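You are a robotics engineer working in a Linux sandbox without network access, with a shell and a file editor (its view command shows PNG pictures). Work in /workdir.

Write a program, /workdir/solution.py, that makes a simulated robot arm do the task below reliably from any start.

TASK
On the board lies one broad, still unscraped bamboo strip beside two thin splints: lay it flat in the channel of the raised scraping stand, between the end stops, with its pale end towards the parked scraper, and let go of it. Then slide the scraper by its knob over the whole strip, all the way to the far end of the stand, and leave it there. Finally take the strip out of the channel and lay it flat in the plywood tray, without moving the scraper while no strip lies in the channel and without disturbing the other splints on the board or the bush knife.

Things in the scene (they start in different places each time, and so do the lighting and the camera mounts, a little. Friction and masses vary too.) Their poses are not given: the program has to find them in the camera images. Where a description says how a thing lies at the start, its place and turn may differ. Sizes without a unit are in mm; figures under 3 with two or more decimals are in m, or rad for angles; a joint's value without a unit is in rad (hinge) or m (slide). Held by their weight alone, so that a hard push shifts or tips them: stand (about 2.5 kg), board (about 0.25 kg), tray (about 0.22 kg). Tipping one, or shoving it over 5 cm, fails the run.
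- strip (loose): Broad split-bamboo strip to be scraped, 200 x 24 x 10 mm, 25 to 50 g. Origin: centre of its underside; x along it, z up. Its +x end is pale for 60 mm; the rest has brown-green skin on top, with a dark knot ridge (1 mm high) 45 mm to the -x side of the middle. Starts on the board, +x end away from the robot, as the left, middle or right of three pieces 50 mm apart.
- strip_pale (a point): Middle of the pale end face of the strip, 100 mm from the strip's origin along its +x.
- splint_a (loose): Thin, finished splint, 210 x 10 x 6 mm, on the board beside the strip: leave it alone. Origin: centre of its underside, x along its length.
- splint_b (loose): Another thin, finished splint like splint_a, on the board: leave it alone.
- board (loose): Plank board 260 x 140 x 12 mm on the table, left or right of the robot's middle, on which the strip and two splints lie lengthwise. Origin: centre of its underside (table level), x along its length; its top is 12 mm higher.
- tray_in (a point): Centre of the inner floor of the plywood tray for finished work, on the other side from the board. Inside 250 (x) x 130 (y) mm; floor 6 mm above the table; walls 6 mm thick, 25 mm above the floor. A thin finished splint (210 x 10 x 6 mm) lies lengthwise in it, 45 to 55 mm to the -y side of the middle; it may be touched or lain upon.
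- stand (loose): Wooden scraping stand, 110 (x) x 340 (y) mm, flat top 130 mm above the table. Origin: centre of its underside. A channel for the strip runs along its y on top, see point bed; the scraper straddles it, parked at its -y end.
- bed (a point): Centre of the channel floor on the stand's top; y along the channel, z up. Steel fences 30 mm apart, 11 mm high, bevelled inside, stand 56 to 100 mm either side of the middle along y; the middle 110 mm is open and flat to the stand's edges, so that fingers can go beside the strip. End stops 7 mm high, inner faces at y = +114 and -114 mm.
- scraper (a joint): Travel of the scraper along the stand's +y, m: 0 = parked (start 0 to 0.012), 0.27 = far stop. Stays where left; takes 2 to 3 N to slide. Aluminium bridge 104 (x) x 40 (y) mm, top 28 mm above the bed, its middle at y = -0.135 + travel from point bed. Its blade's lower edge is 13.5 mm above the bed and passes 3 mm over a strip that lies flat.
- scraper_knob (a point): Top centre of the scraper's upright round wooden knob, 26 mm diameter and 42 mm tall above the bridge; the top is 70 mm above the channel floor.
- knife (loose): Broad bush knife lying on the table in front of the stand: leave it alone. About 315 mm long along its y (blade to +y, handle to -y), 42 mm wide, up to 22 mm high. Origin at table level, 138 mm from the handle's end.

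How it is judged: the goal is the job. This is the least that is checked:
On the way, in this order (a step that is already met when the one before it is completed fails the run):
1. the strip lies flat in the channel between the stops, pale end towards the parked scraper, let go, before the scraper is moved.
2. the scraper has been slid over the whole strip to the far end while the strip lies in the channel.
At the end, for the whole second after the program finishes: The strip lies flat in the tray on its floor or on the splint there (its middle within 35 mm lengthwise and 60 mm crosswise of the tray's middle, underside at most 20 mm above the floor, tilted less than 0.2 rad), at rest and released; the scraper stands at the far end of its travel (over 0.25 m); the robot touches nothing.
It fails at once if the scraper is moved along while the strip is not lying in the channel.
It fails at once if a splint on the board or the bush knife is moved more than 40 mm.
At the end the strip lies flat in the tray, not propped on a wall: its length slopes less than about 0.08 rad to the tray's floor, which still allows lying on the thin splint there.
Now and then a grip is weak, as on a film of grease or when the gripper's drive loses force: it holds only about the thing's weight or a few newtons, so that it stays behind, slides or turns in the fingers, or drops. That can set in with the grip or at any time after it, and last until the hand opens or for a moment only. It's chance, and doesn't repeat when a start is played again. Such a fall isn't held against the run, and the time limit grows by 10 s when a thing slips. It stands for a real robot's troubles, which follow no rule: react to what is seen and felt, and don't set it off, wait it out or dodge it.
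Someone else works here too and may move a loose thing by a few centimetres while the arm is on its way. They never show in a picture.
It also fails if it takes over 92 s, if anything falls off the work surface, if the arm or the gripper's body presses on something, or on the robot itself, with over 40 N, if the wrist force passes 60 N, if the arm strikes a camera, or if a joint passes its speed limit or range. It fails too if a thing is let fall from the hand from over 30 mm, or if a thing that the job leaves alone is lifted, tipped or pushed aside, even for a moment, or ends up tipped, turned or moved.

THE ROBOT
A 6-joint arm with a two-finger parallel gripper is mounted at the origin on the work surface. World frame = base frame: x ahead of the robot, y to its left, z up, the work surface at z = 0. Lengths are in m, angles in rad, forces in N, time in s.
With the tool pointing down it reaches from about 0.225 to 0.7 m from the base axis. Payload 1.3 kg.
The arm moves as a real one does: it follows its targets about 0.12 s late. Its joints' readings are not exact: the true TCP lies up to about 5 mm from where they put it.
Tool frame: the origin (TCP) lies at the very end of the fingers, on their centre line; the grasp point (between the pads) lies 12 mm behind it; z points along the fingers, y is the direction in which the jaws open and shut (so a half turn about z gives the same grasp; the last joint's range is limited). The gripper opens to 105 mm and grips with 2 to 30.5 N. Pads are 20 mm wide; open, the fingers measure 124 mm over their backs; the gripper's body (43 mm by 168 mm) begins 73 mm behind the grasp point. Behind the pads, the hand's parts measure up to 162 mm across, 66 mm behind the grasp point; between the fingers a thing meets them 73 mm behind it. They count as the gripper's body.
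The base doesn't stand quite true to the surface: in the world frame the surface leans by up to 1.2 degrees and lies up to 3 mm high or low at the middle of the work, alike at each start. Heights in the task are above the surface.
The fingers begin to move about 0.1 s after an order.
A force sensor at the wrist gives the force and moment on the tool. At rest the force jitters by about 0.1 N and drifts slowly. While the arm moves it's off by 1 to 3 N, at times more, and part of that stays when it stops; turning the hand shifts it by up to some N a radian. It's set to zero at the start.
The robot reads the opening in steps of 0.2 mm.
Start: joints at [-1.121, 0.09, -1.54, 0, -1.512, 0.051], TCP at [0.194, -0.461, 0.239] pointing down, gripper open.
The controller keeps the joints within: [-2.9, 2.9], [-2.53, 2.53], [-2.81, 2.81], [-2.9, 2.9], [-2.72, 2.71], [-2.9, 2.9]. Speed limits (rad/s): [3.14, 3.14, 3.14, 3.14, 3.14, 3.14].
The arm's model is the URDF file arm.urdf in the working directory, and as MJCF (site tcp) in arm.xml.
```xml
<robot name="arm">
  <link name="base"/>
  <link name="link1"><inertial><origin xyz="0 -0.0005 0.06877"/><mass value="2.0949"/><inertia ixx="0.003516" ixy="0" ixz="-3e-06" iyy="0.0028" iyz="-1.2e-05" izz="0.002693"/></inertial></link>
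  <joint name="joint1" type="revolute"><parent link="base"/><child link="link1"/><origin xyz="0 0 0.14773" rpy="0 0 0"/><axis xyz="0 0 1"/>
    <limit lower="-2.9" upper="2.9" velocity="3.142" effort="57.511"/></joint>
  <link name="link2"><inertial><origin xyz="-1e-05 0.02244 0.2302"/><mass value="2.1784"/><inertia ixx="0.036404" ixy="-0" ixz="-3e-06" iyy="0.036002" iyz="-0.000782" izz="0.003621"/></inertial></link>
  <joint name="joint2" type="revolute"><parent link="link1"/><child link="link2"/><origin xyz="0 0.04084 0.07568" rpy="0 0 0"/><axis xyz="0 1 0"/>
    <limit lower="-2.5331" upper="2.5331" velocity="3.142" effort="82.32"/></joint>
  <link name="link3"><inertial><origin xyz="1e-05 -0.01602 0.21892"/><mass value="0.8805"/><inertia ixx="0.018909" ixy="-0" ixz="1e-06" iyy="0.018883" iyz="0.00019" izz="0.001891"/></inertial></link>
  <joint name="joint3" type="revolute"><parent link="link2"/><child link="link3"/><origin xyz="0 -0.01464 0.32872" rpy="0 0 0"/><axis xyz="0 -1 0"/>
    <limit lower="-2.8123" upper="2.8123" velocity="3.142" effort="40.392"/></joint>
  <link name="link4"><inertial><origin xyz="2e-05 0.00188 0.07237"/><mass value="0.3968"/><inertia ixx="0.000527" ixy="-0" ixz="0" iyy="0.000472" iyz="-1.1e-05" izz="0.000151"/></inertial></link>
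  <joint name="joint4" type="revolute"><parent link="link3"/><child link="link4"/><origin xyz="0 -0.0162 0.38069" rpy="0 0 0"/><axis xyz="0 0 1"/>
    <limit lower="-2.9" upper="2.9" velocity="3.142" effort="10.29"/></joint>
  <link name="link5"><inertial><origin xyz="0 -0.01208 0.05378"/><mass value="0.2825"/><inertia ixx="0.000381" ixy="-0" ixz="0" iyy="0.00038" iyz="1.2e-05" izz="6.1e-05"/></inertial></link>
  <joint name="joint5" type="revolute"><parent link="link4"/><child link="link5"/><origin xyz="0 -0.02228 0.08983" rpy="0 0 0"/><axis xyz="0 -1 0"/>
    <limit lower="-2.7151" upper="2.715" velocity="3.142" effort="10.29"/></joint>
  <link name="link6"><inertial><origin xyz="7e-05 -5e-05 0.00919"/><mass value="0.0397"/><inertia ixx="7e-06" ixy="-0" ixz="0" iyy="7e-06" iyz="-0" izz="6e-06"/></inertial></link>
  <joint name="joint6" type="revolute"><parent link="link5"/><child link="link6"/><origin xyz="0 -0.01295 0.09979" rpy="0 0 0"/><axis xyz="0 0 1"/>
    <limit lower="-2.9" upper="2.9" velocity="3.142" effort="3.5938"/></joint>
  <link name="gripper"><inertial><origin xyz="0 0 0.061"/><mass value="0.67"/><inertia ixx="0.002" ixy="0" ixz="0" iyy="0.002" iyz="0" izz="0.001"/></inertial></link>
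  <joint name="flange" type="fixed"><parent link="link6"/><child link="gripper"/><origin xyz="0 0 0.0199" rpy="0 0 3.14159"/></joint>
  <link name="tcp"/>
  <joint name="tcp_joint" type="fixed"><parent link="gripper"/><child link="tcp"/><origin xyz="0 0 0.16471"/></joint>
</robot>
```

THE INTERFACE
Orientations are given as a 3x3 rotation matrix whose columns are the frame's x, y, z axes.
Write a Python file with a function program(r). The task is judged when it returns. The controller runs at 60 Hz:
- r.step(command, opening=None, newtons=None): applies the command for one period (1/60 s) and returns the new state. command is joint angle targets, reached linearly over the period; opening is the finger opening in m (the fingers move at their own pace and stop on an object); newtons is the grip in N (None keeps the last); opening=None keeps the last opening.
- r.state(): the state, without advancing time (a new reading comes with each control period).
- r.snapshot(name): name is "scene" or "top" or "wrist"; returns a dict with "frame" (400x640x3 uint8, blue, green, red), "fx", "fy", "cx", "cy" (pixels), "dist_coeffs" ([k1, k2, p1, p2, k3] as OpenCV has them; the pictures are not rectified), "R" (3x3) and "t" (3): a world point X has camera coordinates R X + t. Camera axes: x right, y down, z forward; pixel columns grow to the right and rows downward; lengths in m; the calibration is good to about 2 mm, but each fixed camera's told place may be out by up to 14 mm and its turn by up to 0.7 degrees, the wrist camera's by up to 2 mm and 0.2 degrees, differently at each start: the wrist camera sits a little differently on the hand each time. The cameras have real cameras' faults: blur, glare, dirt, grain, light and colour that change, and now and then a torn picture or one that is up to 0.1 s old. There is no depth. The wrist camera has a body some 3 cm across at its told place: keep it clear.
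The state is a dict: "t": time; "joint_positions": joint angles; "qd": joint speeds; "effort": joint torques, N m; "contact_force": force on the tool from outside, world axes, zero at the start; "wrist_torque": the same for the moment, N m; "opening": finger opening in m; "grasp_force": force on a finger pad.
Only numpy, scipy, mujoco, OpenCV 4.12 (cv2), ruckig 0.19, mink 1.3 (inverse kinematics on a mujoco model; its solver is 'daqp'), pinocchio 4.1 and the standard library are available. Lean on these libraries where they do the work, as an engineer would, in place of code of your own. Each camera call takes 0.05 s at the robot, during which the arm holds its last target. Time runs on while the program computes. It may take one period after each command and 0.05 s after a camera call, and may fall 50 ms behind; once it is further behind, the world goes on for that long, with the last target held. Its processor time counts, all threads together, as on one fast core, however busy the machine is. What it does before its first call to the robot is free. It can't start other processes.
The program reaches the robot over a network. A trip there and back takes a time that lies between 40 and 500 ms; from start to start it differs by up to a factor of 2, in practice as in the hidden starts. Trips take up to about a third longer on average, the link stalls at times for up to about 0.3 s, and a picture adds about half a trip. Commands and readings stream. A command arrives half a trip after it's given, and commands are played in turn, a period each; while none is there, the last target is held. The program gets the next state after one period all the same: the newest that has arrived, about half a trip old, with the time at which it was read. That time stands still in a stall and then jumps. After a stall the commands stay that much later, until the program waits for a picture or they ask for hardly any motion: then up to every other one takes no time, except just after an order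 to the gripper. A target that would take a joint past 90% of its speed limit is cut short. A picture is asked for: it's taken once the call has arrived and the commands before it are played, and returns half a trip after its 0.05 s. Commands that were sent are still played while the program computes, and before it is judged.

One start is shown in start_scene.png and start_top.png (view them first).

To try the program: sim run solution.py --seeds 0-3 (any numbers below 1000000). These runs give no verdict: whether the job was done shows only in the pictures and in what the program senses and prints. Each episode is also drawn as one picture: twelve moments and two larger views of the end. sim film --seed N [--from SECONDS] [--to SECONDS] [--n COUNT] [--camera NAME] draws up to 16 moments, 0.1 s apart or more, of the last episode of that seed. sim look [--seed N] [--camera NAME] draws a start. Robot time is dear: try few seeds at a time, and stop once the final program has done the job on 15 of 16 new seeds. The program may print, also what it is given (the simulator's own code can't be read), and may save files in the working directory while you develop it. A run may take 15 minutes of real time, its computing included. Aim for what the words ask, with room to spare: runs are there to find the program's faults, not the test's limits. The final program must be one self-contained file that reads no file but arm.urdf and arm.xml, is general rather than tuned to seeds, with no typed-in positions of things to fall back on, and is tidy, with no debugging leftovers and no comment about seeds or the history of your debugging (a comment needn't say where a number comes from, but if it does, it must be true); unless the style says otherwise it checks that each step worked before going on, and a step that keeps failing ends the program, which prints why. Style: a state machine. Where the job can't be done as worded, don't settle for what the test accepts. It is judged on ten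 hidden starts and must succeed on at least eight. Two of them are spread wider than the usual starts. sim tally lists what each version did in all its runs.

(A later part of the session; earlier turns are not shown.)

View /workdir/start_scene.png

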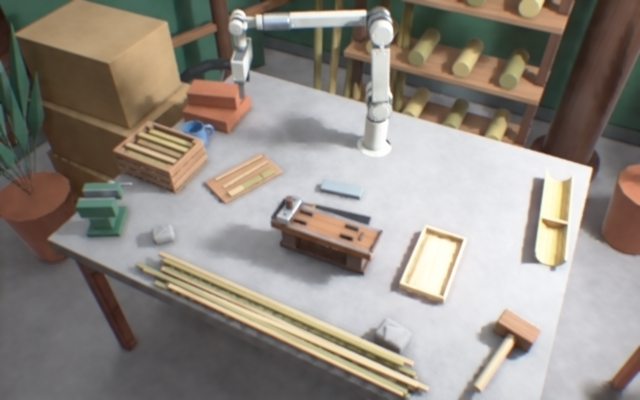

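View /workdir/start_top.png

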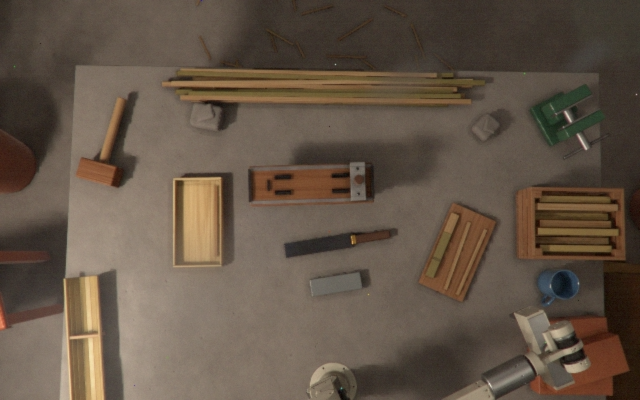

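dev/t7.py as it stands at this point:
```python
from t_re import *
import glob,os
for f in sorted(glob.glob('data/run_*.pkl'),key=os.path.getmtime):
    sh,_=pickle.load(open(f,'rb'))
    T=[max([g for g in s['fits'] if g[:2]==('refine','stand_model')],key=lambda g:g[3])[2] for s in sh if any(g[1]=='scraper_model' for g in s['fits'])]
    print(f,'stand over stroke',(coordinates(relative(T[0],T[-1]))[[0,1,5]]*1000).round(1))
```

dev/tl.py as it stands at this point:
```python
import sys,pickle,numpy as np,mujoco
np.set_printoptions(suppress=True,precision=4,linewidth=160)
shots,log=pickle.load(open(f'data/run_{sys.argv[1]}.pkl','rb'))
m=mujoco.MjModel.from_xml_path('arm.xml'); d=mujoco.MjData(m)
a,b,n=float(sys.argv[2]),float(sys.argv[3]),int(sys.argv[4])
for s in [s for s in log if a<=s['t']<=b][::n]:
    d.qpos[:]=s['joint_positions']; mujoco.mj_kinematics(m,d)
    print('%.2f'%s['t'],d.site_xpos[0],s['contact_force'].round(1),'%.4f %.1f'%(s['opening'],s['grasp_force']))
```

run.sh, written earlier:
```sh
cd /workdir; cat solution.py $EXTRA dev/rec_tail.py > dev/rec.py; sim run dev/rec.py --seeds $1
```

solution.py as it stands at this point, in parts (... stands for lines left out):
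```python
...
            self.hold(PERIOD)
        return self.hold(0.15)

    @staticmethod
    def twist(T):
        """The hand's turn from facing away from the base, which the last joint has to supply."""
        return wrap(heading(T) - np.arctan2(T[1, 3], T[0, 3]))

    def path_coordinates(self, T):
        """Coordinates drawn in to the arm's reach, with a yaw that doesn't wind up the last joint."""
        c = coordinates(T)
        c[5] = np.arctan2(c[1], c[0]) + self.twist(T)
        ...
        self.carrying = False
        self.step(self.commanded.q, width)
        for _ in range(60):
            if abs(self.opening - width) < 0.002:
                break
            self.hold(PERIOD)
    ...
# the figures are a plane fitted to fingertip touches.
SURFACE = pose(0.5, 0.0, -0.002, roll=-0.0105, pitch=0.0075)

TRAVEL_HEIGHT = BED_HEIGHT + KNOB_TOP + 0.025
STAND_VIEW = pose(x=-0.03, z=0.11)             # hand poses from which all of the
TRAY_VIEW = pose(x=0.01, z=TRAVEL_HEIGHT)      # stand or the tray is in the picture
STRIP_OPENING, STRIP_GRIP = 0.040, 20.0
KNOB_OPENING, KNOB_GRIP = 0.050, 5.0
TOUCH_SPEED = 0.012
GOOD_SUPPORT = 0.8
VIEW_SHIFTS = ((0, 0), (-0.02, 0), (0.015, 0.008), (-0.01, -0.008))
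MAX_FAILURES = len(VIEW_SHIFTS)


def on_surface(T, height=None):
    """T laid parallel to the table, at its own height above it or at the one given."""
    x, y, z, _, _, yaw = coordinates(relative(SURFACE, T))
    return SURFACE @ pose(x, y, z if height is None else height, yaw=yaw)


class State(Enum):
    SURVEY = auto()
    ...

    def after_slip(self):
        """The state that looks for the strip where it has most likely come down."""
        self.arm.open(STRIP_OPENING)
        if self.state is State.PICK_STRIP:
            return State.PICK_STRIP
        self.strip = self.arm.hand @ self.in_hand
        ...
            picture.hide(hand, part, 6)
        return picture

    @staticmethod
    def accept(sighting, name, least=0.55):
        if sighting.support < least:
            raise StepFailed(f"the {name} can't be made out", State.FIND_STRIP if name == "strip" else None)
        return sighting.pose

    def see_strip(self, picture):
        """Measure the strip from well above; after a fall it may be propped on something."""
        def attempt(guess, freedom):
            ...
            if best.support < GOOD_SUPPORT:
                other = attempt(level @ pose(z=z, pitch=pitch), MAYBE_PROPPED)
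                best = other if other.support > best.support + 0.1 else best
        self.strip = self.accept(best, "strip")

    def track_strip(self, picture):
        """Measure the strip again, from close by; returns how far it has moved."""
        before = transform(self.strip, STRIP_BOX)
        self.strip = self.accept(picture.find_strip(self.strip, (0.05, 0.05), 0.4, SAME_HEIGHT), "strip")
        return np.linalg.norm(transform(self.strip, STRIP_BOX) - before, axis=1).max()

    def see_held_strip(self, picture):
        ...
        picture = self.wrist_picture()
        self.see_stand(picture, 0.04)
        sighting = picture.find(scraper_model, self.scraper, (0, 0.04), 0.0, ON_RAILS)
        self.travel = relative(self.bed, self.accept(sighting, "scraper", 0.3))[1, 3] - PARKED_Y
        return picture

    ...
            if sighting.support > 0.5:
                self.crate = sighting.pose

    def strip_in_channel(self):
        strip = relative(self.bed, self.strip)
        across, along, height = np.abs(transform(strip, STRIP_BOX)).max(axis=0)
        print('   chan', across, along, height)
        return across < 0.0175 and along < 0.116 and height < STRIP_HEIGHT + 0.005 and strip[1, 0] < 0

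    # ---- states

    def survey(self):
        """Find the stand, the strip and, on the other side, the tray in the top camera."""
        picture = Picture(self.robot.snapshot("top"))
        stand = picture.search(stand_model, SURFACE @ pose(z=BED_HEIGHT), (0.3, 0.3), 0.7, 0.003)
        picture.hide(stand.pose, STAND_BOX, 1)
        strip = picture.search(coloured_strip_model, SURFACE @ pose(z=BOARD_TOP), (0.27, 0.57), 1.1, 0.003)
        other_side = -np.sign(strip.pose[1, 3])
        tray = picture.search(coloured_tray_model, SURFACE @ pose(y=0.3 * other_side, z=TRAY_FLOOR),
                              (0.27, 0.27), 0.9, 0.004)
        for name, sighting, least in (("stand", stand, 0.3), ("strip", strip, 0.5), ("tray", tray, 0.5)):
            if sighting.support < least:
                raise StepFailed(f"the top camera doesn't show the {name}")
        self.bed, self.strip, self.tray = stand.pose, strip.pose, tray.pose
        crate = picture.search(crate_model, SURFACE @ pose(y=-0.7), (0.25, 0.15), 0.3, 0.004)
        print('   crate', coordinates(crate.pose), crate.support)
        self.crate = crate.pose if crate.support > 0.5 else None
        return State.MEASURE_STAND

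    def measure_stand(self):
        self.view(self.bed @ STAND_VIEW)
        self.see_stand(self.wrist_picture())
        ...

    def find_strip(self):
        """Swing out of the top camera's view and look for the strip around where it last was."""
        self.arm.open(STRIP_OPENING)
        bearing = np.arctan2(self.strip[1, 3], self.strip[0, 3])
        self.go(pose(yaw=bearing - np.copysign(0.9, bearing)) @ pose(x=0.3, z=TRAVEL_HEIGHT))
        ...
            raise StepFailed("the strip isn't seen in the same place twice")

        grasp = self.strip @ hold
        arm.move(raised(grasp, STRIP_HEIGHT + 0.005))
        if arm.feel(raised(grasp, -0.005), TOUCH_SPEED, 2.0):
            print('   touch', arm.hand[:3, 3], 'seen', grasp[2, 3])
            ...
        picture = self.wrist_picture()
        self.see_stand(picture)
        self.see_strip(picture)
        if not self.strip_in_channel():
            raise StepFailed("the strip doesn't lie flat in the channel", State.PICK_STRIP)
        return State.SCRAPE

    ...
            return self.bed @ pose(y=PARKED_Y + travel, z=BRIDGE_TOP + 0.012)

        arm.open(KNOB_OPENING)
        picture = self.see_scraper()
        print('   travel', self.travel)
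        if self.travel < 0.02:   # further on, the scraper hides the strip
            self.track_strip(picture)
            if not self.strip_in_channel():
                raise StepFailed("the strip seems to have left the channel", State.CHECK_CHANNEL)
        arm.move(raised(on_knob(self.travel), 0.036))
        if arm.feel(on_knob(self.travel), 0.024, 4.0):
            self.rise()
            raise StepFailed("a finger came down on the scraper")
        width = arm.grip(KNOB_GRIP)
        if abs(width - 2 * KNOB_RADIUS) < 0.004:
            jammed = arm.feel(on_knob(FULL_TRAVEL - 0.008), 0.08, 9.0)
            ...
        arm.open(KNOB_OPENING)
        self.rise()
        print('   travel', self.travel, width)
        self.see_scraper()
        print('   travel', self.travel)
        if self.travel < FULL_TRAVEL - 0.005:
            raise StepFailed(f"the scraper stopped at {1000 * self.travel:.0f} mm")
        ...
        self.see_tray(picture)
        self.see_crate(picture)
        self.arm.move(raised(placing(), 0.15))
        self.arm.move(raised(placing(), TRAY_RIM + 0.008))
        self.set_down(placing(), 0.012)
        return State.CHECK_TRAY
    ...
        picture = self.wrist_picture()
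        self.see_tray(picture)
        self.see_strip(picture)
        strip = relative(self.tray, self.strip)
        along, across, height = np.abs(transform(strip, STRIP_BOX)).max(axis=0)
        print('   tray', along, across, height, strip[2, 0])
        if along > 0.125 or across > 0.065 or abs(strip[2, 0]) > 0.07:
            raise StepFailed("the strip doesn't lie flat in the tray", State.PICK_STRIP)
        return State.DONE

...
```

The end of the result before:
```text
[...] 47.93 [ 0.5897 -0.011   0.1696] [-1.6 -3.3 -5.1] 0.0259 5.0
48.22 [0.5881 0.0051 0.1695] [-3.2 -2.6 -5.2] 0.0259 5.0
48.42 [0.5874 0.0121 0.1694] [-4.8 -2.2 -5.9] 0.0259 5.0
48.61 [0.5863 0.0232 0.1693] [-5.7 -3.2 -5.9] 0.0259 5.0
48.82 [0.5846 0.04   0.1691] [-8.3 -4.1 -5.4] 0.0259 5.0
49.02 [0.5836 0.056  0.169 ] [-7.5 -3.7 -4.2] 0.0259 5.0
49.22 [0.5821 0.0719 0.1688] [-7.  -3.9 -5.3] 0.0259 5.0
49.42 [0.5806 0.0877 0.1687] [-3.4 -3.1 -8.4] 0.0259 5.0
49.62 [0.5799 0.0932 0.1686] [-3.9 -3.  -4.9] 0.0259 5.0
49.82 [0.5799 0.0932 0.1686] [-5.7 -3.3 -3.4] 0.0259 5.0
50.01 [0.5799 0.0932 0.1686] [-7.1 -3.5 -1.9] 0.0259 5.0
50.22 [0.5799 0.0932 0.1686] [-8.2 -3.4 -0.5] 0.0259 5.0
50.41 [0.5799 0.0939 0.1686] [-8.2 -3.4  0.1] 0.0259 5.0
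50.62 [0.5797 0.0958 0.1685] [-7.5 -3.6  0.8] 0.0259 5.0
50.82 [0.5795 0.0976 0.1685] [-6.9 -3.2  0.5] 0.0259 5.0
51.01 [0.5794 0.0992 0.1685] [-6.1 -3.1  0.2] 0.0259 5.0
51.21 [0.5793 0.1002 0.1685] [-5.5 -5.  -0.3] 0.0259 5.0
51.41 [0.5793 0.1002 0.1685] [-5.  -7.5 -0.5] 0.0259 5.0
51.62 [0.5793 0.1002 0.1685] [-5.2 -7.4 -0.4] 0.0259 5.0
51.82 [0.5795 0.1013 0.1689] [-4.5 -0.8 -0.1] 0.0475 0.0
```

```bash
cd /workdir; python3 - <<'E'
exec(open('dev/ed.py').read())
between("        width = arm.grip(KNOB_GRIP)","        self.see_scraper()\n        print('   travel', self.travel)\n        if self.travel < FULL",'''        if abs(arm.grip(KNOB_GRIP) - 2 * KNOB_RADIUS) < 0.004:
            # Clamped pads would pass the arm's path errors on to the stand and rock it.
            arm.open(2 * KNOB_RADIUS + KNOB_PLAY)
            jammed = arm.feel(on_knob(FULL_TRAVEL - 0.005), 0.08, 8.0)
            if not jammed:
                print('   stop', arm.feel(on_knob(FULL_TRAVEL + 0.01), TOUCH_SPEED, 3.0))
            trailing = arm.opening / 2 - KNOB_RADIUS
            self.travel = relative(self.bed, arm.hand)[1, 3] - PARKED_Y - trailing
        arm.open(KNOB_OPENING)
        self.rise()
        print('   travel', self.travel)
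''')
rep("KNOB_OPENING, KNOB_GRIP = 0.050, 5.0","KNOB_OPENING, KNOB_GRIP, KNOB_PLAY = 0.050, 6.0, 0.003")
rep("TOUCH_SPEED = 0.012","TOUCH_SPEED = 0.009")
rep("raised(grasp, STRIP_HEIGHT + 0.005)","raised(grasp, STRIP_HEIGHT + 0.004)")
rep("TRAY_RIM + 0.008","TRAY_RIM + 0.003")
rep("across < 0.0175","across < 0.016")
rep("if along > 0.125 or across > 0.065 or abs(strip[2, 0]) > 0.07:","if along > 0.124 or across > 0.064 or height > STRIP_HEIGHT + 0.012:")
rep("if abs(self.opening - width) < 0.002:","if abs(self.opening - width) < 0.001:")
save()
E
bash dev/run.sh 31,32; python3 dev/t7.py | tail -2; sim tally | tail -2; python3 dev/tl.py 58737 30 39 15
```

```text
seed 31: ran (68.86 s, 1.27 s of it while the program computed)
  peaks (forces smoothed over 0.04 s; joint_speed as a share of its limit): {'wrist_N': 12.68, 'joint_speed': 0.47}; upsets: ['stand was moved 18 mm at 4.1 s']
  printed:
      0.0 s  SURVEY
       crate [ 0.4961 -0.668   0.005  -0.0105  0.0075  0.    ] 0.6660136580467224
      0.6 s  MEASURE_STAND
      3.2 s  PICK_STRIP
       crate [ 0.4961 -0.668   0.005  -0.0105  0.0075  0.    ] [ 0.4771 -0.6713  0.0052 -0.0109  0.0077 -0.0031] 1.0
       touch [ 0.3584 -0.457   0.016 ] seen 0.015428422473761114
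     13.5 s  LAY_IN_CHANNEL
       bears True 0.0001534373354728502 [0.6129 0.0912 0.1282] [ 0.0151 -0.0007 -0.0022  0.0001 -0.0014 -0.0018]
     24.6 s  CHECK_CHANNEL
       chan 0.013464199364407665 0.10494993545312806 0.009344026550279962
     27.5 s  SCRAPE
       travel 0.004527304234559104
       chan 0.013104252159635937 0.10731003069774783 0.00813743972089853
       stop True
       travel 0.27059539206356487
       travel 0.27039646461699274
     39.8 s  PICK_STRIP
       touch [0.6137 0.0767 0.1266] seen 0.12450000730081326
     48.7 s    failed: the strip slipped out of the fingers
     48.7 s  PICK_STRIP
       touch [0.6126 0.0767 0.1266] seen 0.12445263455862807
     56.2 s  LAY_IN_TRAY
       bears True -0.001008073731368326 [0.4324 0.3286 0.0024] [ 0.0002 -0.0007 -0.0023  0.      0.0121  0.0013]
     65.5 s  CHECK_TRAY
       tray 0.10091291285686328 0.022700130164652572 0.00941704667645847 -8.891506038495745e-05
     67.5 s  done: the scraped strip lies in the tray
    data/run_58737.pkl
seed 32: ran (62.76 s, 1.8 s of it while the program computed)
  peaks (forces smoothed over 0.04 s; joint_speed as a share of its limit): {'wrist_N': 10.74, 'joint_speed': 0.64}
  printed:
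      0.0 s  SURVEY
       crate [ 0.4801 -0.652   0.005  -0.0105  0.0075  0.    ] 0.6516835689544678
      0.9 s  MEASURE_STAND
      3.5 s  PICK_STRIP
       touch [0.3926 0.469  0.0055] seen 0.006206262379429363
     13.6 s  LAY_IN_CHANNEL
       bears True -0.0021080291442721333 [ 0.6827 -0.0067  0.1284] [-0.0001  0.001  -0.0014  0.      0.0014 -0.003 ]
     24.9 s  CHECK_CHANNEL
       chan 0.012943429639974325 0.10516403807111725 0.008017243198730978
     28.1 s  SCRAPE
       travel 0.008845572539321334
       chan 0.012532217002528271 0.10800580461615804 0.005433596599867357
       stop True
       travel 0.26954327685102564
       travel 0.2689290176800462
     40.4 s  PICK_STRIP
       touch [ 0.6837 -0.0063  0.1269] seen 0.12653324218548365
     50.2 s  LAY_IN_TRAY
       crate [ 0.4801 -0.652   0.005  -0.0105  0.0075  0.    ] [ 0.4755 -0.6664  0.0052 -0.0103  0.0073  0.0034] 0.9659090909090909
       bears True -0.00012741218097776785 [ 0.4759 -0.3984  0.01  ] [ 0.0001  0.0012 -0.0018  0.      0.0015 -0.0009]
     59.3 s  CHECK_TRAY
       tray 0.10043964324689704 0.024402140399707225 0.009245098546951087 -0.00014808934267441723
     61.3 s  done: the scraped strip lies in the tray
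    data/run_22724.pkl
seed 31 drawn, picture: /workdir/pics/film_29_31.png
seed 32 drawn, picture: /workdir/pics/film_29_32.png
2 run
data/run_22724.pkl stand over stroke [-2.6  2.1  1.5]
data/run_58737.pkl stand over stroke [-2.3 -0.1 -0.5]
version 11, dev/rec.py: 2 runs, on seeds 31-32; peak wrist force 13 N, highest fall 0 mm, largest shift of a thing to be left alone 4 mm
The program as it stands hasn't run.
30.02 [ 0.6293 -0.058   0.2029] [-2.8  0.  -0. ] 0.0500 0.0
30.27 [ 0.6297 -0.058   0.2031] [-3.   0.1 -0.1] 0.0500 0.0
30.52 [ 0.6309 -0.058   0.2005] [-3.  -0.3  0.1] 0.0500 0.0
30.77 [ 0.6299 -0.058   0.1937] [-2.7  0.3 -0.1] 0.0500 0.0
30.93 [ 0.6297 -0.0579  0.19  ] [-3.3 -0.1  0.3] 0.0500 0.0
31.27 [ 0.6297 -0.0579  0.1843] [-2.7  0.1 -0.1] 0.0500 0.0
31.52 [ 0.6295 -0.0579  0.1778] [-2.4  0.2  0.3] 0.0500 0.0
31.77 [ 0.6295 -0.0579  0.1718] [-2.7  0.2 -0.2] 0.0500 0.0
32.02 [ 0.6294 -0.0579  0.1678] [-2.4 -0.  -0.1] 0.0437 0.0
32.27 [ 0.6295 -0.0579  0.1679] [-2.7  0.1  0. ] 0.0257 6.0
32.52 [ 0.6295 -0.0579  0.1679] [-2.7 -0.  -0.1] 0.0276 0.0
32.77 [ 0.6295 -0.0579  0.1679] [-2.7  0.1 -0.1] 0.0290 0.0
33.02 [ 0.6296 -0.0571  0.1677] [-2.2 -0.8  0.2] 0.0290 0.0
33.27 [ 0.6281 -0.041   0.1657] [-1.4 -3.4  0.7] 0.0290 1.3
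33.52 [ 0.6254 -0.0201  0.1657] [-1.3 -2.  -1.1] 0.0290 1.2
33.77 [ 0.623  -0.0002  0.166 ] [-2.4 -2.7 -2.9] 0.0290 1.2
34.02 [0.6213 0.0198 0.1667] [-3.9 -2.1 -1.6] 0.0290 1.2
34.27 [0.6197 0.0398 0.167 ] [-4.  -2.4 -1.1] 0.0290 1.2
34.52 [0.6178 0.0599 0.1669] [-4.  -2.8 -0.9] 0.0290 1.2
34.77 [0.6158 0.0799 0.1668] [-3.6 -3.4 -2. ] 0.0290 1.2
35.02 [0.6133 0.0997 0.1673] [-2.3 -2.2 -2.7] 0.0290 1.2
35.27 [0.6113 0.1197 0.1672] [-5.5 -2.3 -0.7] 0.0290 1.2
35.52 [0.6101 0.1399 0.1669] [-5.  -2.9  1.8] 0.0290 1.2
35.77 [0.6082 0.1599 0.1666] [-4.6 -2.7  1.1] 0.0290 1.2
36.02 [0.6061 0.1798 0.1662] [-3.8 -1.   2. ] 0.0290 1.2
36.27 [0.6044 0.1967 0.1659] [-3.4 -1.6  2.2] 0.0290 1.2
36.52 [0.6037 0.2016 0.1653] [-1.7 -1.7  1.5] 0.0290 0.9
36.77 [0.6036 0.2017 0.1652] [-1.1 -2.2  1.1] 0.0290 1.0
37.02 [0.6033 0.2037 0.1652] [-1.2 -1.9  0.9] 0.0290 1.0
37.27 [0.6031 0.2061 0.1652] [-1.6 -1.9  0.2] 0.0290 1.0
37.52 [0.6028 0.2083 0.1652] [-1.1 -3.7  0.4] 0.0290 1.9
37.77 [0.6029 0.2083 0.1651] [-2.  -6.3  0.8] 0.0290 3.2
38.02 [0.6025 0.2094 0.165 ] [-3.1  0.7  0.1] 0.0329 0.0
38.27 [0.6026 0.21   0.165 ] [-3.   0.4 -0.4] 0.0498 0.0
38.52 [0.6009 0.2091 0.1687] [-3.2 -0.4 -0.8] 0.0500 0.0
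38.77 [0.6028 0.2097 0.2127] [-2.5  0.2 -0.3] 0.0500 0.0
```

```bash
cd /workdir; cp solution.py dev/with_prints.py; python3 - <<'E'
import re
exec(open('dev/ed.py').read())
rep("print('   stop', arm.feel(on_knob(FULL_TRAVEL + 0.01), TOUCH_SPEED, 3.0))","arm.feel(on_knob(FULL_TRAVEL + 0.01), TOUCH_SPEED, 3.0)")
s=re.sub(r" *print\('   .*\n","",s)
between("    def strip_in_channel","    # ---- states",'''    def strip_extent(self, frame):
        """How far the strip's corners reach from the frame's origin, along its x, y and z."""
        return np.abs(transform(relative(frame, self.strip), STRIP_BOX)).max(axis=0)

    def strip_in_channel(self, slack=0.0):
        pale_end_to_scraper = self.strip[:3, 0] @ self.bed[:3, 1] < 0
        return pale_end_to_scraper and np.all(self.strip_extent(self.bed) - slack < CHANNEL_SPACE)

''')
rep('''            if not self.strip_in_channel():
                raise StepFailed("the strip seems''','''            if not self.strip_in_channel(slack=0.004):
                raise StepFailed("the strip seems''')
between("        strip = relative(self.tray, self.strip)","            raise StepFailed(\"the strip doesn't lie flat in the tray","        if not np.all(self.strip_extent(self.tray) < TRAY_SPACE):\n")
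rep('"scraper", 0.3)','"scraper", 0.25)')
between("TRAVEL_HEIGHT = BED","\n\ndef on_surface",'''TRAVEL_HEIGHT = BED_HEIGHT + KNOB_TOP + 0.025
TOUCH_SPEED = 0.009
STRIP_OPENING, STRIP_GRIP = 0.040, 20.0
KNOB_OPENING, KNOB_GRIP, KNOB_PLAY = 0.050, 6.0, 0.003

# Hand poses from which the whole stand or tray is in the picture, and their shifts on retries.
STAND_VIEW = pose(x=-0.03, z=0.11)
TRAY_VIEW = pose(x=0.01, z=TRAVEL_HEIGHT)
VIEW_SHIFTS = ((0, 0), (-0.02, 0), (0.015, 0.008), (-0.01, -0.008), (0.01, -0.005))
MAX_FAILURES = len(VIEW_SHIFTS)

# A strip that lies flat inside is seen within these x, y, z of the bed or the tray's floor.
CHANNEL_SPACE = (0.016, 0.116, STRIP_HEIGHT + 0.005)
TRAY_SPACE = (0.124, 0.064, STRIP_HEIGHT + 0.012)

GOOD_SUPPORT = 0.8   # a fit this good needs no second opinion
''')
between("    @staticmethod\n    def accept","    def see_strip",'''    @staticmethod
    def accept(sighting, name, least=0.55, resume=None):
        if sighting.support < least:
            raise StepFailed(f"the {name} can't be made out", resume)
        return sighting.pose

''')
rep('self.accept(best, "strip")','self.accept(best, "strip", resume=State.FIND_STRIP)')
rep('''        self.strip = self.accept(picture.find_strip(self.strip, (0.05, 0.05), 0.4, SAME_HEIGHT), "strip")
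''','''        sighting = picture.find_strip(self.strip, (0.05, 0.05), 0.4, SAME_HEIGHT)
        self.strip = self.accept(sighting, "strip", resume=State.FIND_STRIP)
''')
between("    def survey(self)","    def measure_stand",'''    def survey(self):
        """Search the top camera's picture for the stand, the strip, the tray and the crate."""
        picture = Picture(self.robot.snapshot("top"))
        stand = picture.search(stand_model, SURFACE @ pose(z=BED_HEIGHT), (0.3, 0.3), 0.7, 0.003)
        self.bed = self.accept(stand, "stand", 0.35)
        picture.hide(self.bed, STAND_BOX, 1)
        strip = picture.search(coloured_strip_model, SURFACE @ pose(z=BOARD_TOP), (0.27, 0.57), 1.1, 0.003)
        self.strip = self.accept(strip, "strip", 0.5)
        other_side = SURFACE @ pose(y=-0.3 * np.sign(self.strip[1, 3]), z=TRAY_FLOOR)
        tray = picture.search(coloured_tray_model, other_side, (0.27, 0.27), 0.9, 0.004)
        self.tray = self.accept(tray, "tray", 0.5)
        crate = picture.search(crate_model, SURFACE @ pose(y=-0.7), (0.25, 0.15), 0.3, 0.004)
        self.crate = crate.pose if crate.support > 0.45 else None
        return State.MEASURE_STAND

''')
rep('''        self.arm.open(STRIP_OPENING)
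        bearing''','''        bearing''')
rep('''        self.rise()
        self.view(self.tray @ TRAY_VIEW)''','''        self.rise()   # straight up, as the stand may be close by
        self.view(self.tray @ TRAY_VIEW)''')
save()
E
sed -n '115,$p' solution.py; awk 'length>112' solution.py; wc -l solution.py
```

```text

def coloured_strip_model(eye):
    """The strip with its green and pale parts, which tell it from other slats."""
    return (strip_model(eye) + outline(strip_patch(-STRIP_HALF_LENGTH, PALE_FROM), eye, GREEN)
            + outline(strip_patch(PALE_FROM, STRIP_HALF_LENGTH), eye, LIGHT))


def stand_model(eye):
    """The steel parts on the wooden top, in the bed's frame: rails, stops and fences."""
    edges = []
    for side in (-1, 1):
        edges.append((side * np.array([0.040, -0.15, 0]), side * np.array([0.040, 0.15, 0]), WOOD))
        edges.append((side * np.array([0.035, 0.165, 0]), side * np.array([-0.035, 0.165, 0]), WOOD))
        for part in (END_STOP, FENCE, FENCE * (-1, 1, 1)):
            edges += outline(part * (1, side, 1), eye, WOOD, higher_inside=False)
    return edges


def scraper_model(eye):
    """The bridge's long edges and the knob; the origin lies on the bed below the knob."""
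    return outline(KNOB, eye, WOOD) + [
        (np.array([-0.03 * side, 0.02 * side, BRIDGE_TOP]),
         np.array([0.03 * side, 0.02 * side, BRIDGE_TOP]), WOOD) for side in (-1, 1)]


def tray_model(eye):
    """The rim as seen from the table, since the walls' insides are the stronger in colour."""
    return outline(TRAY_BOX, eye, ANY, higher_inside=False)


def coloured_tray_model(eye):
    return tray_model(eye) + outline(TRAY_BOX, eye, WOOD)


def crate_model(eye):
    """The crate of spare strips, which is tall enough to be in the hand's way."""
    return outline(CRATE_BOX, eye, WOOD)


def sample_edges(edges, density):
    """Points, directions and cues along the edges; short edges get more than their share."""
    points, directions, cues = [], [], []
    for start, end, cue in edges:
        length = np.linalg.norm(end - start)
        count = int(density * np.sqrt(length))
        points += list(np.linspace(start, end, count + 2)[1:-1])
        directions += [(end - start) / length] * count
        cues += [cue] * count
    return np.array(points), np.array(directions), np.array(cues)


# -------------------------------------------------------------- perception

Sighting = namedtuple("Sighting", "pose support")   # support: share of the edges that matched


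class Picture:
    """A camera picture as colour cues, in which edge models can be found."""

    def __init__(self, shot):
        self.K = np.array([[shot["fx"], 0, shot["cx"]], [0, shot["fy"], shot["cy"]], [0, 0, 1]])
        R, t = np.asarray(shot["R"]), np.asarray(shot["t"])
        self.P = self.K @ np.c_[R, t]
        self.eye = -R.T @ t
        frame = cv2.undistort(shot["frame"], self.K, np.asarray(shot["dist_coeffs"]))
        smooth = cv2.GaussianBlur(frame.astype(np.float32), (0, 0), 0.8)
        self.cues = cv2.transform(np.log(smooth + 20), CUE_MIX)
        self.visible = np.zeros(frame.shape[:2], np.uint8)
        self.visible[4:-4, 4:-4] = 1

    def project(self, points):
        h = points @ self.P[:, :3].T + self.P[:, 3]
        return h[:, :2] / np.maximum(h[:, 2:], 0.01)

    def hide(self, T, corners, margin=4):
        """Ignore what lies behind a convex solid, and `margin` pixels around it."""
        hull = cv2.convexHull(self.project(transform(T, corners)).round().astype(np.int32))
        cv2.fillConvexPoly(self.visible, hull, 0)
        cv2.polylines(self.visible, [hull], True, 0, 2 * margin)

    def eye_in(self, T):
        return transform(np.linalg.inv(T), self.eye)

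    def search(self, model, guess, reach, turn, cell=0.002):
        """Best match on a grid within +-reach (x, y) and +-turn of the guess, in its plane."""
        eye = self.eye_in(guess)
        points, directions, cues = sample_edges(model(eye), 0.09 / cell)
        level = np.median(points[:, 2])
        flat = (eye + (points - eye) * (level - eye[2]) / (points[:, 2:] - eye[2]))[:, :2]
        normals = 1j * directions[:, 0] - directions[:, 1]
        size = np.linalg.norm(flat, axis=1).max()
        pad = int(size / cell) + 2
        nx, ny = (int(extent / cell) for extent in reach)

        plan_to_thing = [[cell, 0, -(nx + pad) * cell], [0, cell, -(ny + pad) * cell],
                         [0, 0, level], [0, 0, 1]]
        plan, seen = (cv2.warpPerspective(image, self.P @ guess @ plan_to_thing,
                                          (2 * (nx + pad) + 1, 2 * (ny + pad) + 1),
                                          flags=cv2.INTER_LINEAR | cv2.WARP_INVERSE_MAP,
                                          borderMode=cv2.BORDER_REPLICATE)
                      for image in (self.cues, self.visible))
        smooth = cv2.GaussianBlur(plan, (0, 0), 1.0)
        gradient = (cv2.Sobel(smooth, -1, 1, 0) + 1j * cv2.Sobel(smooth, -1, 0, 1)) * seen[..., None]
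        fields = {}
        for cue in set(cues):   # scaled so that faint and strong edges count much alike
            if cue == ANY:      # squaring makes opposite gradients equal
                field = np.sum(gradient ** 2, axis=2) / (np.sum(np.abs(gradient) ** 2, axis=2) + 0.04)
            else:
                field = gradient[..., cue] / (np.abs(gradient[..., cue]) + 0.1)
            fields[cue] = field.real.astype(np.float32), field.imag.astype(np.float32)

        best = Sighting(guess, -np.inf)
        steps = int(turn * size / (1.5 * cell))
        for yaw in np.linspace(-turn, turn, 2 * steps + 1):
            spin = pose(yaw=yaw)[:2, :2].T
            score, count = np.zeros((2, 2 * ny + 1, 2 * nx + 1), np.float32)
            offsets = np.rint(flat @ spin / cell).astype(int) + pad
            wanted = (normals * np.exp(1j * yaw)) ** np.where(cues == ANY, 2, 1)
            for (i, j), normal, cue in zip(offsets, wanted, cues):
                shifted = np.s_[j:j + 2 * ny + 1, i:i + 2 * nx + 1]
                count += seen[shifted]
                for field, weight in zip(fields[cue], (normal.real, normal.imag)):
                    cv2.scaleAdd(field[shifted], weight, score, score)
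            _, peak, _, (i, j) = cv2.minMaxLoc(score / np.maximum(count, 0.35 * len(points)))
            if peak > best.support:
                best = Sighting(guess @ pose((i - nx) * cell, (j - ny) * cell, yaw=yaw), peak)
        return best

    def match_edges(self, model, T, window):
        """For the visible model points, the strongest step of their cue within `window` pixels."""
        points, directions, cues = sample_edges(model(self.eye_in(T)), 60)
        pixels = self.project(transform(T, points))
        along = self.project(transform(T, points + 1e-3 * directions)) - pixels
        normals = np.c_[along[:, 1], -along[:, 0]] / np.linalg.norm(along, axis=1, keepdims=True)
        offsets = np.arange(-window - 2, window + 3)
        probes = (pixels[:, None] + offsets[:, None] * normals[:, None]).astype(np.float32)
        rows = np.arange(len(points))
        colours = cv2.remap(self.cues, probes, None, cv2.INTER_LINEAR)
        likeness = -0.3 * np.tanh(np.linalg.norm(colours - colours[:, -1:], axis=2) / 0.3)
        profiles = np.dstack([colours, likeness])[rows, :, cues]
        seen = cv2.remap(self.visible, probes, None, cv2.INTER_NEAREST)[:, window + 2] > 0
        steps = profiles[:, 2:] - profiles[:, :-2]
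        peak = steps[:, 1:-1].argmax(axis=1) + 1
        before, strength, after = (steps[rows, peak + k] for k in (-1, 0, 1))
        fraction = (after - before) / np.maximum(2 * (2 * strength - before - after), 1e-6)
        targets = pixels + (offsets[peak + 1] + fraction.clip(-1, 1) + CUE_BLEED[cues])[:, None] * normals
        weights = np.clip(strength / 0.04, 0, 1) * (np.abs(fraction) <= 0.5)
        return points[seen], cues[seen], normals[seen], targets[seen], weights[seen]

    def refine(self, model, guess, freedom):
        """Fit the pose to the edges; `freedom` is how far each coordinate may be expected off."""
        change = np.zeros(6)
        for window in (6, 3, 2):
            points, cues, normals, targets, weights = self.match_edges(
                model, guess @ pose(*change * freedom), window)
            if len(points) < 20:
                return Sighting(guess, 0.0)

            def misses(c):
                pixels = self.project(transform(guess @ pose(*c * freedom), points))
                return np.sum((pixels - targets) * normals, axis=1)

            def costs(c):
                miss = misses(c)   # Cauchy loss on the edges, square loss on the prior
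                return np.r_[weights * np.sign(miss) * 2 * np.sqrt(np.log1p((miss / 2) ** 2)), c]

            change = least_squares(costs, change, ftol=1e-4).x
        matched = (np.abs(misses(change)) < 1.5) & (weights > 0.5)
        all_cues = {cue for _, _, cue in model(self.eye_in(guess))}
        shares = [matched[cues == cue].mean() if cue in cues else 0.0 for cue in all_cues]
        return Sighting(guess @ pose(*change * freedom), np.mean(shares))

    def find(self, model, guess, reach, turn, freedom):
        return self.refine(model, self.search(model, guess, reach, turn).pose, freedom)

    def find_strip(self, guess, reach, turn, freedom):
        return self.refine(strip_model, self.search(coloured_strip_model, guess, reach, turn).pose, freedom)


# How far a fit may move x, y, z, roll, pitch and yaw.
LYING_FLAT = np.array([0.01, 0.01, 0.003, 0.001, 0.001, 0.1])
MAYBE_PROPPED = np.array([0.01, 0.01, 0.02, 0.001, 0.2, 0.1])
SAME_HEIGHT = np.array([0.01, 0.01, 0.0001, 0.001, 0.001, 0.1])
TURNED_IN_JAWS = np.array([0.01, 0.0005, 0.001, 0.001, 0.1, 0.005])
ON_RAILS = np.array([0.001, 0.01, 0.001, 0.001, 0.001, 0.001])


# --------------------------------------------------------------------- arm
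# The hand's frame has its origin at the TCP, x towards the wrist camera, y along
# the jaws and z from the fingertips to the wrist, so it is upright when they point down.

HAND_TO_TOOL = pose(roll=np.pi)
HAND_BULK = np.vstack([
    grid((-0.022, 0, 0.022), np.linspace(-0.084, 0.084, 17), (0.085, 0.11, 0.13, 0.15)),   # body
    grid((-0.017, 0.017), (-0.055, 0.055), [0.078]),                  # the fingers' carriages
    grid((0.05, 0.09), (-0.025, 0.025), (0.125, 0.16))])              # camera


class StripLost(Exception):
    """The jaws have shut on nothing while the strip was being carried."""


class Arm:
    """Straight-line motion, feeling for contact, and the gripper."""

    JOINT_STEP = 2.3 * PERIOD
    GIVE = 0.0004   # m/s for each newton of side load
    SHOULDER_HEIGHT, HAND_LENGTH, STRETCH = 0.2234, 0.2844, 0.788

    def __init__(self, robot):
        self.robot = robot
        model = mujoco.MjModel.from_xml_path("arm.xml")
        self.commanded, self.sensed = mink.Configuration(model), mink.Configuration(model)
        self.task = mink.FrameTask("tcp", "site", position_cost=1.0, orientation_cost=0.3)
        self.limits = [mink.ConfigurationLimit(model, min_distance_from_limits=0.05)]
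        self.planner = ruckig.Ruckig(6)
        self.state = robot.state()
        self.commanded.update(self.state["joint_positions"])
        self.target = self.hand
        self.carrying = False

    @property
    def hand(self):
        self.sensed.update(self.state["joint_positions"])
        return self.sensed.get_transform_frame_to_world("tcp", "site").as_matrix() @ HAND_TO_TOOL

    @property
    def opening(self):
        return self.state["opening"]

    def step(self, joints, opening=None, newtons=None):
        self.state = self.robot.step(joints, opening, newtons)
        if self.carrying and self.opening < STRIP_HEIGHT / 2:
            self.carrying = False
            raise StripLost

    def servo(self, T):
        """Command a nearby hand pose, in more than one period if a joint would be too fast."""
        before = self.commanded.q
        self.task.set_target(mink.SE3.from_matrix(T @ HAND_TO_TOOL))
        for _ in range(2):
            change = mink.solve_ik(self.commanded, [self.task], 1.0, "daqp", 1e-6, limits=self.limits)
            self.commanded.integrate_inplace(change, 1.0)
        self.target = T
        count = int(np.abs(self.commanded.q - before).max() / self.JOINT_STEP) + 1
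        for joints in np.linspace(before, self.commanded.q, count + 1)[1:]:
            self.step(joints)

    def hold(self, seconds):
        """Stay put; returns the mean wrist force meanwhile."""
        forces = []
        for _ in range(round(seconds / PERIOD)):
            self.step(self.commanded.q)
            forces.append(self.state["contact_force"])
        return np.mean(forces, axis=0)

    def settle(self):
        """Wait until the arm has caught up with its commands and stood for a moment."""
        for _ in range(45):
            if np.abs(self.state["joint_positions"] - self.commanded.q).max() < 0.002:
                break
            self.hold(PERIOD)
        return self.hold(0.15)

    @staticmethod
    def twist(T):
        """The hand's turn from facing away from the base, which the last joint has to supply."""
        return wrap(heading(T) - np.arctan2(T[1, 3], T[0, 3]))

    def path_coordinates(self, T):
        """Coordinates drawn in to the arm's reach, with a yaw that doesn't wind up the last joint."""
        c = coordinates(T)
        c[5] = np.arctan2(c[1], c[0]) + self.twist(T)
        wrist = T[:3, 3] + self.HAND_LENGTH * T[:3, 2]
        excess = np.hypot(*wrist[:2]) - np.sqrt(self.STRETCH ** 2 - (wrist[2] - self.SHOULDER_HEIGHT) ** 2)
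        c[:2] *= 1 - max(excess, 0) / np.hypot(*c[:2])
        return c

    def line(self, T, speed):
        """Hand poses, one per period, from the present target to T."""
        motion = ruckig.InputParameter(6)
        motion.current_position = self.path_coordinates(self.target)
        motion.target_position = self.path_coordinates(T)
        motion.max_velocity = [speed] * 3 + [1.4] * 3
        motion.max_acceleration = [1.3] * 3 + [5.0] * 3
        motion.max_jerk = [9.0] * 3 + [35.0] * 3
        motion.synchronization = ruckig.Synchronization.Phase
        path = ruckig.Trajectory(6)
        self.planner.calculate(motion, path)
        for t in np.linspace(0, path.duration, int(path.duration / PERIOD) + 2)[1:]:
            yield pose(*path.at_time(t)[0])

    def move(self, T, speed=0.4):
        for waypoint in self.line(T, speed):
            self.servo(waypoint)

    def feel(self, T, speed, newtons):
        """Move towards T, giving way to side loads, until something resists by `newtons`.

        Returns whether something did; the target is then drawn back to where the hand is.
        """
        at_rest = self.settle()
        way = T[:3, 3] - self.target[:3, 3]
        way /= np.linalg.norm(way)
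        given = np.zeros(3)

        def resistance():
            return (at_rest - self.state["contact_force"]) @ way

        def lead():
            return (self.target - self.hand)[:3, 3] @ way

        for waypoint in self.line(T, speed):
            side_load = self.state["contact_force"] - at_rest + resistance() * way
            given += (side_load - side_load.clip(-1.5, 1.5)) * self.GIVE * PERIOD
            self.servo(pose(*given.clip(-0.004, 0.004)) @ waypoint)
< truncated lines 317-474 >
...X), (self.scraper, BRIDGE),
                               (self.scraper, KNOB), (self.crate, CRATE_BOX)):
            if frame is not None:
                points = transform(relative(frame, hand), HAND_BULK)
                points[:, :2] = np.abs(points[:, :2])
                gaps.append(np.linalg.norm((points - corners.max(axis=0)).clip(0), axis=1).min())
        return min(gaps)

    def first_clear(self, hands):
        """The first of these hand poses with ample room, or else the first with enough."""
        for room in (0.012, 0.006, 0.002):
            for hand in hands:
                if self.clearance(hand) > room:
                    return hand
        raise StepFailed("there is no room for the hand")

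    def choose_grasp(self):
        """Across the strip's middle, or off it and tilted if something is in the way."""
        middles = [T for T in (self.strip, self.strip @ pose(yaw=np.pi)) if abs(Arm.twist(T)) < 2.5]
        tilts = ((0, 0), (0, -0.25), (0, 0.25), (0.15, 0), (-0.15, 0), (0, -0.5))
        shifts = np.roll((0, -0.015, 0.015, -0.03, 0.03), -3 * self.blocked_grasps)
        # A tilted hand stands on the edge of a fingertip, which lifts its TCP.
        grasps = [middle @ pose(shift, 0, 0.027 * abs(roll) + 0.008 * abs(pitch), roll, pitch)
                  for middle in middles for roll, pitch in tilts for shift in shifts]
        return self.first_clear([grasp for grasp in grasps if grasp[2, 2] > np.cos(0.55)])

    # ---- looking

    def wrist_picture(self):
        self.arm.settle()
        picture = Picture(self.robot.snapshot("wrist"))
        self.arm.hold(PERIOD)
        hand, jaw = self.arm.hand, self.arm.opening / 2
        finger = np.vstack([grid((-0.008, 0.008), (jaw, jaw + 0.008), [0]),
                            grid((-0.012, 0.012), (jaw + 0.002, jaw + 0.011), [0.078])])
        carriage = grid((-0.017, 0.017), (jaw + 0.004, jaw + 0.032), (0.078, 0.085))
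        body = grid((-0.02, 0.02), (-0.084, 0.084), (0.089, 0.095))
        for part in (finger, finger * (1, -1, 1), carriage, carriage * (1, -1, 1), body):
            picture.hide(hand, part, 6)
        return picture

    @staticmethod
    def accept(sighting, name, least=0.55, resume=None):
        if sighting.support < least:
            raise StepFailed(f"the {name} can't be made out", resume)
        return sighting.pose

    def see_strip(self, picture):
        """Measure the strip from well above; after a fall it may be propped on something."""
        def attempt(guess, freedom):
            return picture.find_strip(guess, (0.06, 0.06), 0.5, freedom)

        level = on_surface(self.strip)
        best = attempt(level, LYING_FLAT)
        for z, pitch in ((0, 0), (0.02, 0), (-0.02, 0), (0.01, 0.2), (0.01, -0.2), (0.05, 0.6), (0.05, -0.6)):
            if best.support < GOOD_SUPPORT:
                other = attempt(level @ pose(z=z, pitch=pitch), MAYBE_PROPPED)
                best = other if other.support > best.support + 0.1 else best
        self.strip = self.accept(best, "strip", resume=State.FIND_STRIP)

    def track_strip(self, picture):
        """Measure the strip again, from close by; returns how far it has moved."""
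        before = transform(self.strip, STRIP_BOX)
        sighting = picture.find_strip(self.strip, (0.05, 0.05), 0.4, SAME_HEIGHT)
        self.strip = self.accept(sighting, "strip", resume=State.FIND_STRIP)
        return np.linalg.norm(transform(self.strip, STRIP_BOX) - before, axis=1).max()

    def see_held_strip(self, picture):
        """Measure how the strip sits in the fingers, then mask it out of the picture."""
        hand = self.arm.hand
        best = picture.refine(strip_model, hand @ self.in_hand, SAME_HEIGHT)
        for pitch in (0, 0.15, -0.15, 0.3, -0.3, 0.5, -0.5):
            if best.support < GOOD_SUPPORT:
                turned = hand @ pose(pitch=pitch) @ self.in_hand
                other = picture.find_strip(turned, (0.05, 0), 0.0, TURNED_IN_JAWS)
                best = other if other.support > best.support + 0.1 else best
        self.strip = self.accept(best, "held strip")
        self.in_hand = relative(hand, self.strip)
        picture.hide(self.strip, STRIP_BOX)

    def see_stand(self, picture, reach=0.07, turn=0.25):
        rough = picture.search(stand_model, on_surface(self.bed), (reach, reach), turn).pose
        visible = picture.visible.copy()
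        picture.hide(rough @ pose(y=PARKED_Y + self.travel), BRIDGE * (1, 1.5, 1))
        freedom = SAME_HEIGHT if self.arm.carrying else LYING_FLAT
        unmoved, moved = (picture.refine(stand_model, T, freedom) for T in (on_surface(self.bed), rough))
        picture.visible = visible
        self.bed = self.accept(moved if moved.support > unmoved.support else unmoved, "stand")

    def see_scraper(self):
        """Look down on the knob; measures the stand and the scraper's travel."""
        self.view(self.scraper @ pose(x=-0.02, z=KNOB_TOP + 0.03))
        picture = self.wrist_picture()
        self.see_stand(picture, 0.04)
        sighting = picture.find(scraper_model, self.scraper, (0, 0.04), 0.0, ON_RAILS)
        self.travel = relative(self.bed, self.accept(sighting, "scraper", 0.25))[1, 3] - PARKED_Y
        return picture

    def see_tray(self, picture):
        rough = picture.search(coloured_tray_model, on_surface(self.tray, TRAY_FLOOR), (0.08, 0.08), 0.4)
        self.accept(rough, "tray", 0.35)
        self.tray = picture.refine(tray_model, rough.pose, SAME_HEIGHT).pose

    def see_crate(self, picture):
        """Improve on the top camera's idea of the crate if the wrist camera is close to it."""
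        if self.crate is not None and np.linalg.norm(picture.eye_in(self.crate)[:2]) < 0.3:
            sighting = picture.find(crate_model, self.crate, (0.035, 0.035), 0.0, SAME_HEIGHT)
            if sighting.support > 0.5:
                self.crate = sighting.pose

    def strip_extent(self, frame):
        """How far the strip's corners reach from the frame's origin, along its x, y and z."""
        return np.abs(transform(relative(frame, self.strip), STRIP_BOX)).max(axis=0)

    def strip_in_channel(self, slack=0.0):
        pale_end_to_scraper = self.strip[:3, 0] @ self.bed[:3, 1] < 0
        return pale_end_to_scraper and np.all(self.strip_extent(self.bed) - slack < CHANNEL_SPACE)

    # ---- states

    def survey(self):
        """Search the top camera's picture for the stand, the strip, the tray and the crate."""
        picture = Picture(self.robot.snapshot("top"))
        stand = picture.search(stand_model, SURFACE @ pose(z=BED_HEIGHT), (0.3, 0.3), 0.7, 0.003)
        self.bed = self.accept(stand, "stand", 0.35)
        picture.hide(self.bed, STAND_BOX, 1)
        strip = picture.search(coloured_strip_model, SURFACE @ pose(z=BOARD_TOP), (0.27, 0.57), 1.1, 0.003)
        self.strip = self.accept(strip, "strip", 0.5)
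        other_side = SURFACE @ pose(y=-0.3 * np.sign(self.strip[1, 3]), z=TRAY_FLOOR)
        tray = picture.search(coloured_tray_model, other_side, (0.27, 0.27), 0.9, 0.004)
        self.tray = self.accept(tray, "tray", 0.5)
        crate = picture.search(crate_model, SURFACE @ pose(y=-0.7), (0.25, 0.15), 0.3, 0.004)
        self.crate = crate.pose if crate.support > 0.45 else None
        return State.MEASURE_STAND

    def measure_stand(self):
        self.view(self.bed @ STAND_VIEW)
        self.see_stand(self.wrist_picture())
        return State.PICK_STRIP

    def find_strip(self):
        """Swing out of the top camera's view and look for the strip around where it last was."""
        bearing = np.arctan2(self.strip[1, 3], self.strip[0, 3])
        self.go(pose(yaw=bearing - np.copysign(0.9, bearing)) @ pose(x=0.3, z=TRAVEL_HEIGHT))
        self.arm.settle()
        picture = Picture(self.robot.snapshot("top"))
        sighting = picture.search(coloured_strip_model, on_surface(self.strip, BOARD_TOP), (0.2, 0.2), np.pi, 0.003)
        on_stand = picture.search(coloured_strip_model, self.bed, (0.07, 0.18), np.pi, 0.003)
        if on_stand.support > sighting.support - 0.03:
            sighting = on_stand
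        self.strip = self.accept(sighting, "strip", 0.45)
        return State.PICK_STRIP

    def pick_strip(self):
        arm = self.arm
        arm.open(STRIP_OPENING)
        self.view(raised(self.choose_grasp(), 0.11))
        picture = self.wrist_picture()
        self.see_strip(picture)
        self.see_crate(picture)

        for _ in range(3):   # follow the strip if it is moved meanwhile
            hold = relative(self.strip, self.choose_grasp())
            arm.move(raised(self.strip @ hold, 0.03))
            if self.track_strip(self.wrist_picture()) < 0.006:
                break
        else:
            raise StepFailed("the strip isn't seen in the same place twice")

        grasp = self.strip @ hold
        arm.move(raised(grasp, STRIP_HEIGHT + 0.004))
        if arm.feel(raised(grasp, -0.005), TOUCH_SPEED, 2.0):
            if (arm.target - grasp)[2, 3] > 0.008:
                self.abandon_grasp("the hand came down on something")
            arm.move(raised(arm.target, 0.002))
        if self.track_strip(self.wrist_picture()) > 0.007:
            self.abandon_grasp("the strip isn't between the fingers")

        width = arm.grip(STRIP_GRIP)
        if abs(width - STRIP_WIDTH) > 0.003:
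            self.abandon_grasp(f"the jaws stopped at {1000 * width:.0f} mm, not at the strip's width")
        x, _, z, _, pitch, yaw = coordinates(relative(arm.hand, self.strip))
        self.in_hand = pose(x, 0, z, 0, pitch, np.pi * round(yaw / np.pi))   # the jaws square it up
        arm.carrying = True
        arm.move(raised(arm.target, 0.025), 0.08)
        arm.settle()
        return State.LAY_IN_TRAY if self.scraped else State.LAY_IN_CHANNEL

    def abandon_grasp(self, why):
        self.blocked_grasps += 1
        self.let_go()
        raise StepFailed(why)

    def let_go(self):
        self.arm.open(STRIP_OPENING)
        self.arm.move(raised(self.arm.target, 0.04))

    def set_down(self, hand, leeway):
        """Lower the strip until it bears, which must be within `leeway` above `hand`, and release it."""
        arm = self.arm
        bears = arm.feel(raised(hand, -0.010), TOUCH_SPEED, 2.5)
        early = (arm.target - hand)[2, 3]
        if not bears or early > leeway:
            arm.move(raised(arm.target, 0.03), 0.08)
            raise StepFailed(f"the strip met something {1000 * early:.0f} mm too high" if bears
                             else "the strip met no floor")
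        self.strip = arm.hand @ self.in_hand
        self.let_go()

    def lay_in_channel(self):
        def placing():   # a little towards +y, as the parked scraper may overhang its stop
            strip = self.bed @ pose(y=0.005, yaw=-np.pi / 2)
            return self.first_clear([strip @ np.linalg.inv(self.in_hand)])

        def look(**search):
            picture = self.wrist_picture()
            self.see_held_strip(picture)
            self.see_stand(picture, **search)

        self.view(self.bed @ STAND_VIEW)   # held crosswise, the strip hides little of the stand
        look()
        # Come down well back from the knob, in case the stand is moved meanwhile.
        self.go(pose(*0.028 * self.bed[:3, 1]) @ raised(placing(), BRIDGE_TOP + 0.008))
        look(reach=0.04, turn=0.0)
        self.arm.move(raised(placing(), 0.018))
        look(reach=0.04, turn=0.0)
        if apart(placing(), self.arm.target) > 0.01:
            self.rise()
            raise StepFailed("the stand or the strip has shifted")
        self.arm.move(raised(placing(), 0.015))
        self.set_down(placing(), 0.005)
        return State.CHECK_CHANNEL

    def check_channel(self):
        self.view(self.bed @ STAND_VIEW)
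        picture = self.wrist_picture()
        self.see_stand(picture)
        self.see_strip(picture)
        if not self.strip_in_channel():
            raise StepFailed("the strip doesn't lie flat in the channel", State.PICK_STRIP)
        return State.SCRAPE

    def scrape(self):
        """Take the knob with the jaws along the stroke and slide until the far stop is felt."""
        arm = self.arm

        def on_knob(travel):
            return self.bed @ pose(y=PARKED_Y + travel, z=BRIDGE_TOP + 0.012)

        arm.open(KNOB_OPENING)
        picture = self.see_scraper()
        if self.travel < 0.02:   # further on, the scraper hides the strip
            self.track_strip(picture)
            if not self.strip_in_channel(slack=0.004):
                raise StepFailed("the strip seems to have left the channel", State.CHECK_CHANNEL)
        arm.move(raised(on_knob(self.travel), 0.036))
        if arm.feel(on_knob(self.travel), 0.024, 4.0):
            self.rise()
            raise StepFailed("a finger came down on the scraper")
        if abs(arm.grip(KNOB_GRIP) - 2 * KNOB_RADIUS) < 0.004:
            # Clamped pads would pass the arm's path errors on to the stand and rock it.
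            arm.open(2 * KNOB_RADIUS + KNOB_PLAY)
            jammed = arm.feel(on_knob(FULL_TRAVEL - 0.005), 0.08, 8.0)
            if not jammed:
                arm.feel(on_knob(FULL_TRAVEL + 0.01), TOUCH_SPEED, 3.0)
            trailing = arm.opening / 2 - KNOB_RADIUS
            self.travel = relative(self.bed, arm.hand)[1, 3] - PARKED_Y - trailing
        arm.open(KNOB_OPENING)
        self.rise()
        self.see_scraper()
        if self.travel < FULL_TRAVEL - 0.005:
            raise StepFailed(f"the scraper stopped at {1000 * self.travel:.0f} mm")
        self.scraped = True
        return State.PICK_STRIP

    def lay_in_tray(self):
        def placing():   # on the side away from the tray's splint, if the stand allows
            turn = 0.0 if self.in_hand[0, 0] > 0 else np.pi
            return self.first_clear([self.tray @ pose(x, y, yaw=turn) @ np.linalg.inv(self.in_hand)
                                     for x in (0, -0.012) for y in (0.01, 0.02, 0, 0.028, -0.008)])

        self.view(self.tray @ TRAY_VIEW)
        picture = self.wrist_picture()
        self.see_held_strip(picture)
        self.see_tray(picture)
        self.see_crate(picture)
        self.arm.move(raised(placing(), 0.15))
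        self.arm.move(raised(placing(), TRAY_RIM + 0.003))
        self.set_down(placing(), 0.012)
        return State.CHECK_TRAY

    def check_tray(self):
        self.rise()   # straight up, as the stand may be close by
        self.view(self.tray @ TRAY_VIEW)
        picture = self.wrist_picture()
        self.see_tray(picture)
        self.see_strip(picture)
        if not np.all(self.strip_extent(self.tray) < TRAY_SPACE):
            raise StepFailed("the strip doesn't lie flat in the tray", State.PICK_STRIP)
        return State.DONE


def program(r):
    cv2.setNumThreads(1)
    Job(r).run()
        sighting = picture.search(coloured_strip_model, on_surface(self.strip, BOARD_TOP), (0.2, 0.2), np.pi, 0.003)
892 solution.py
```

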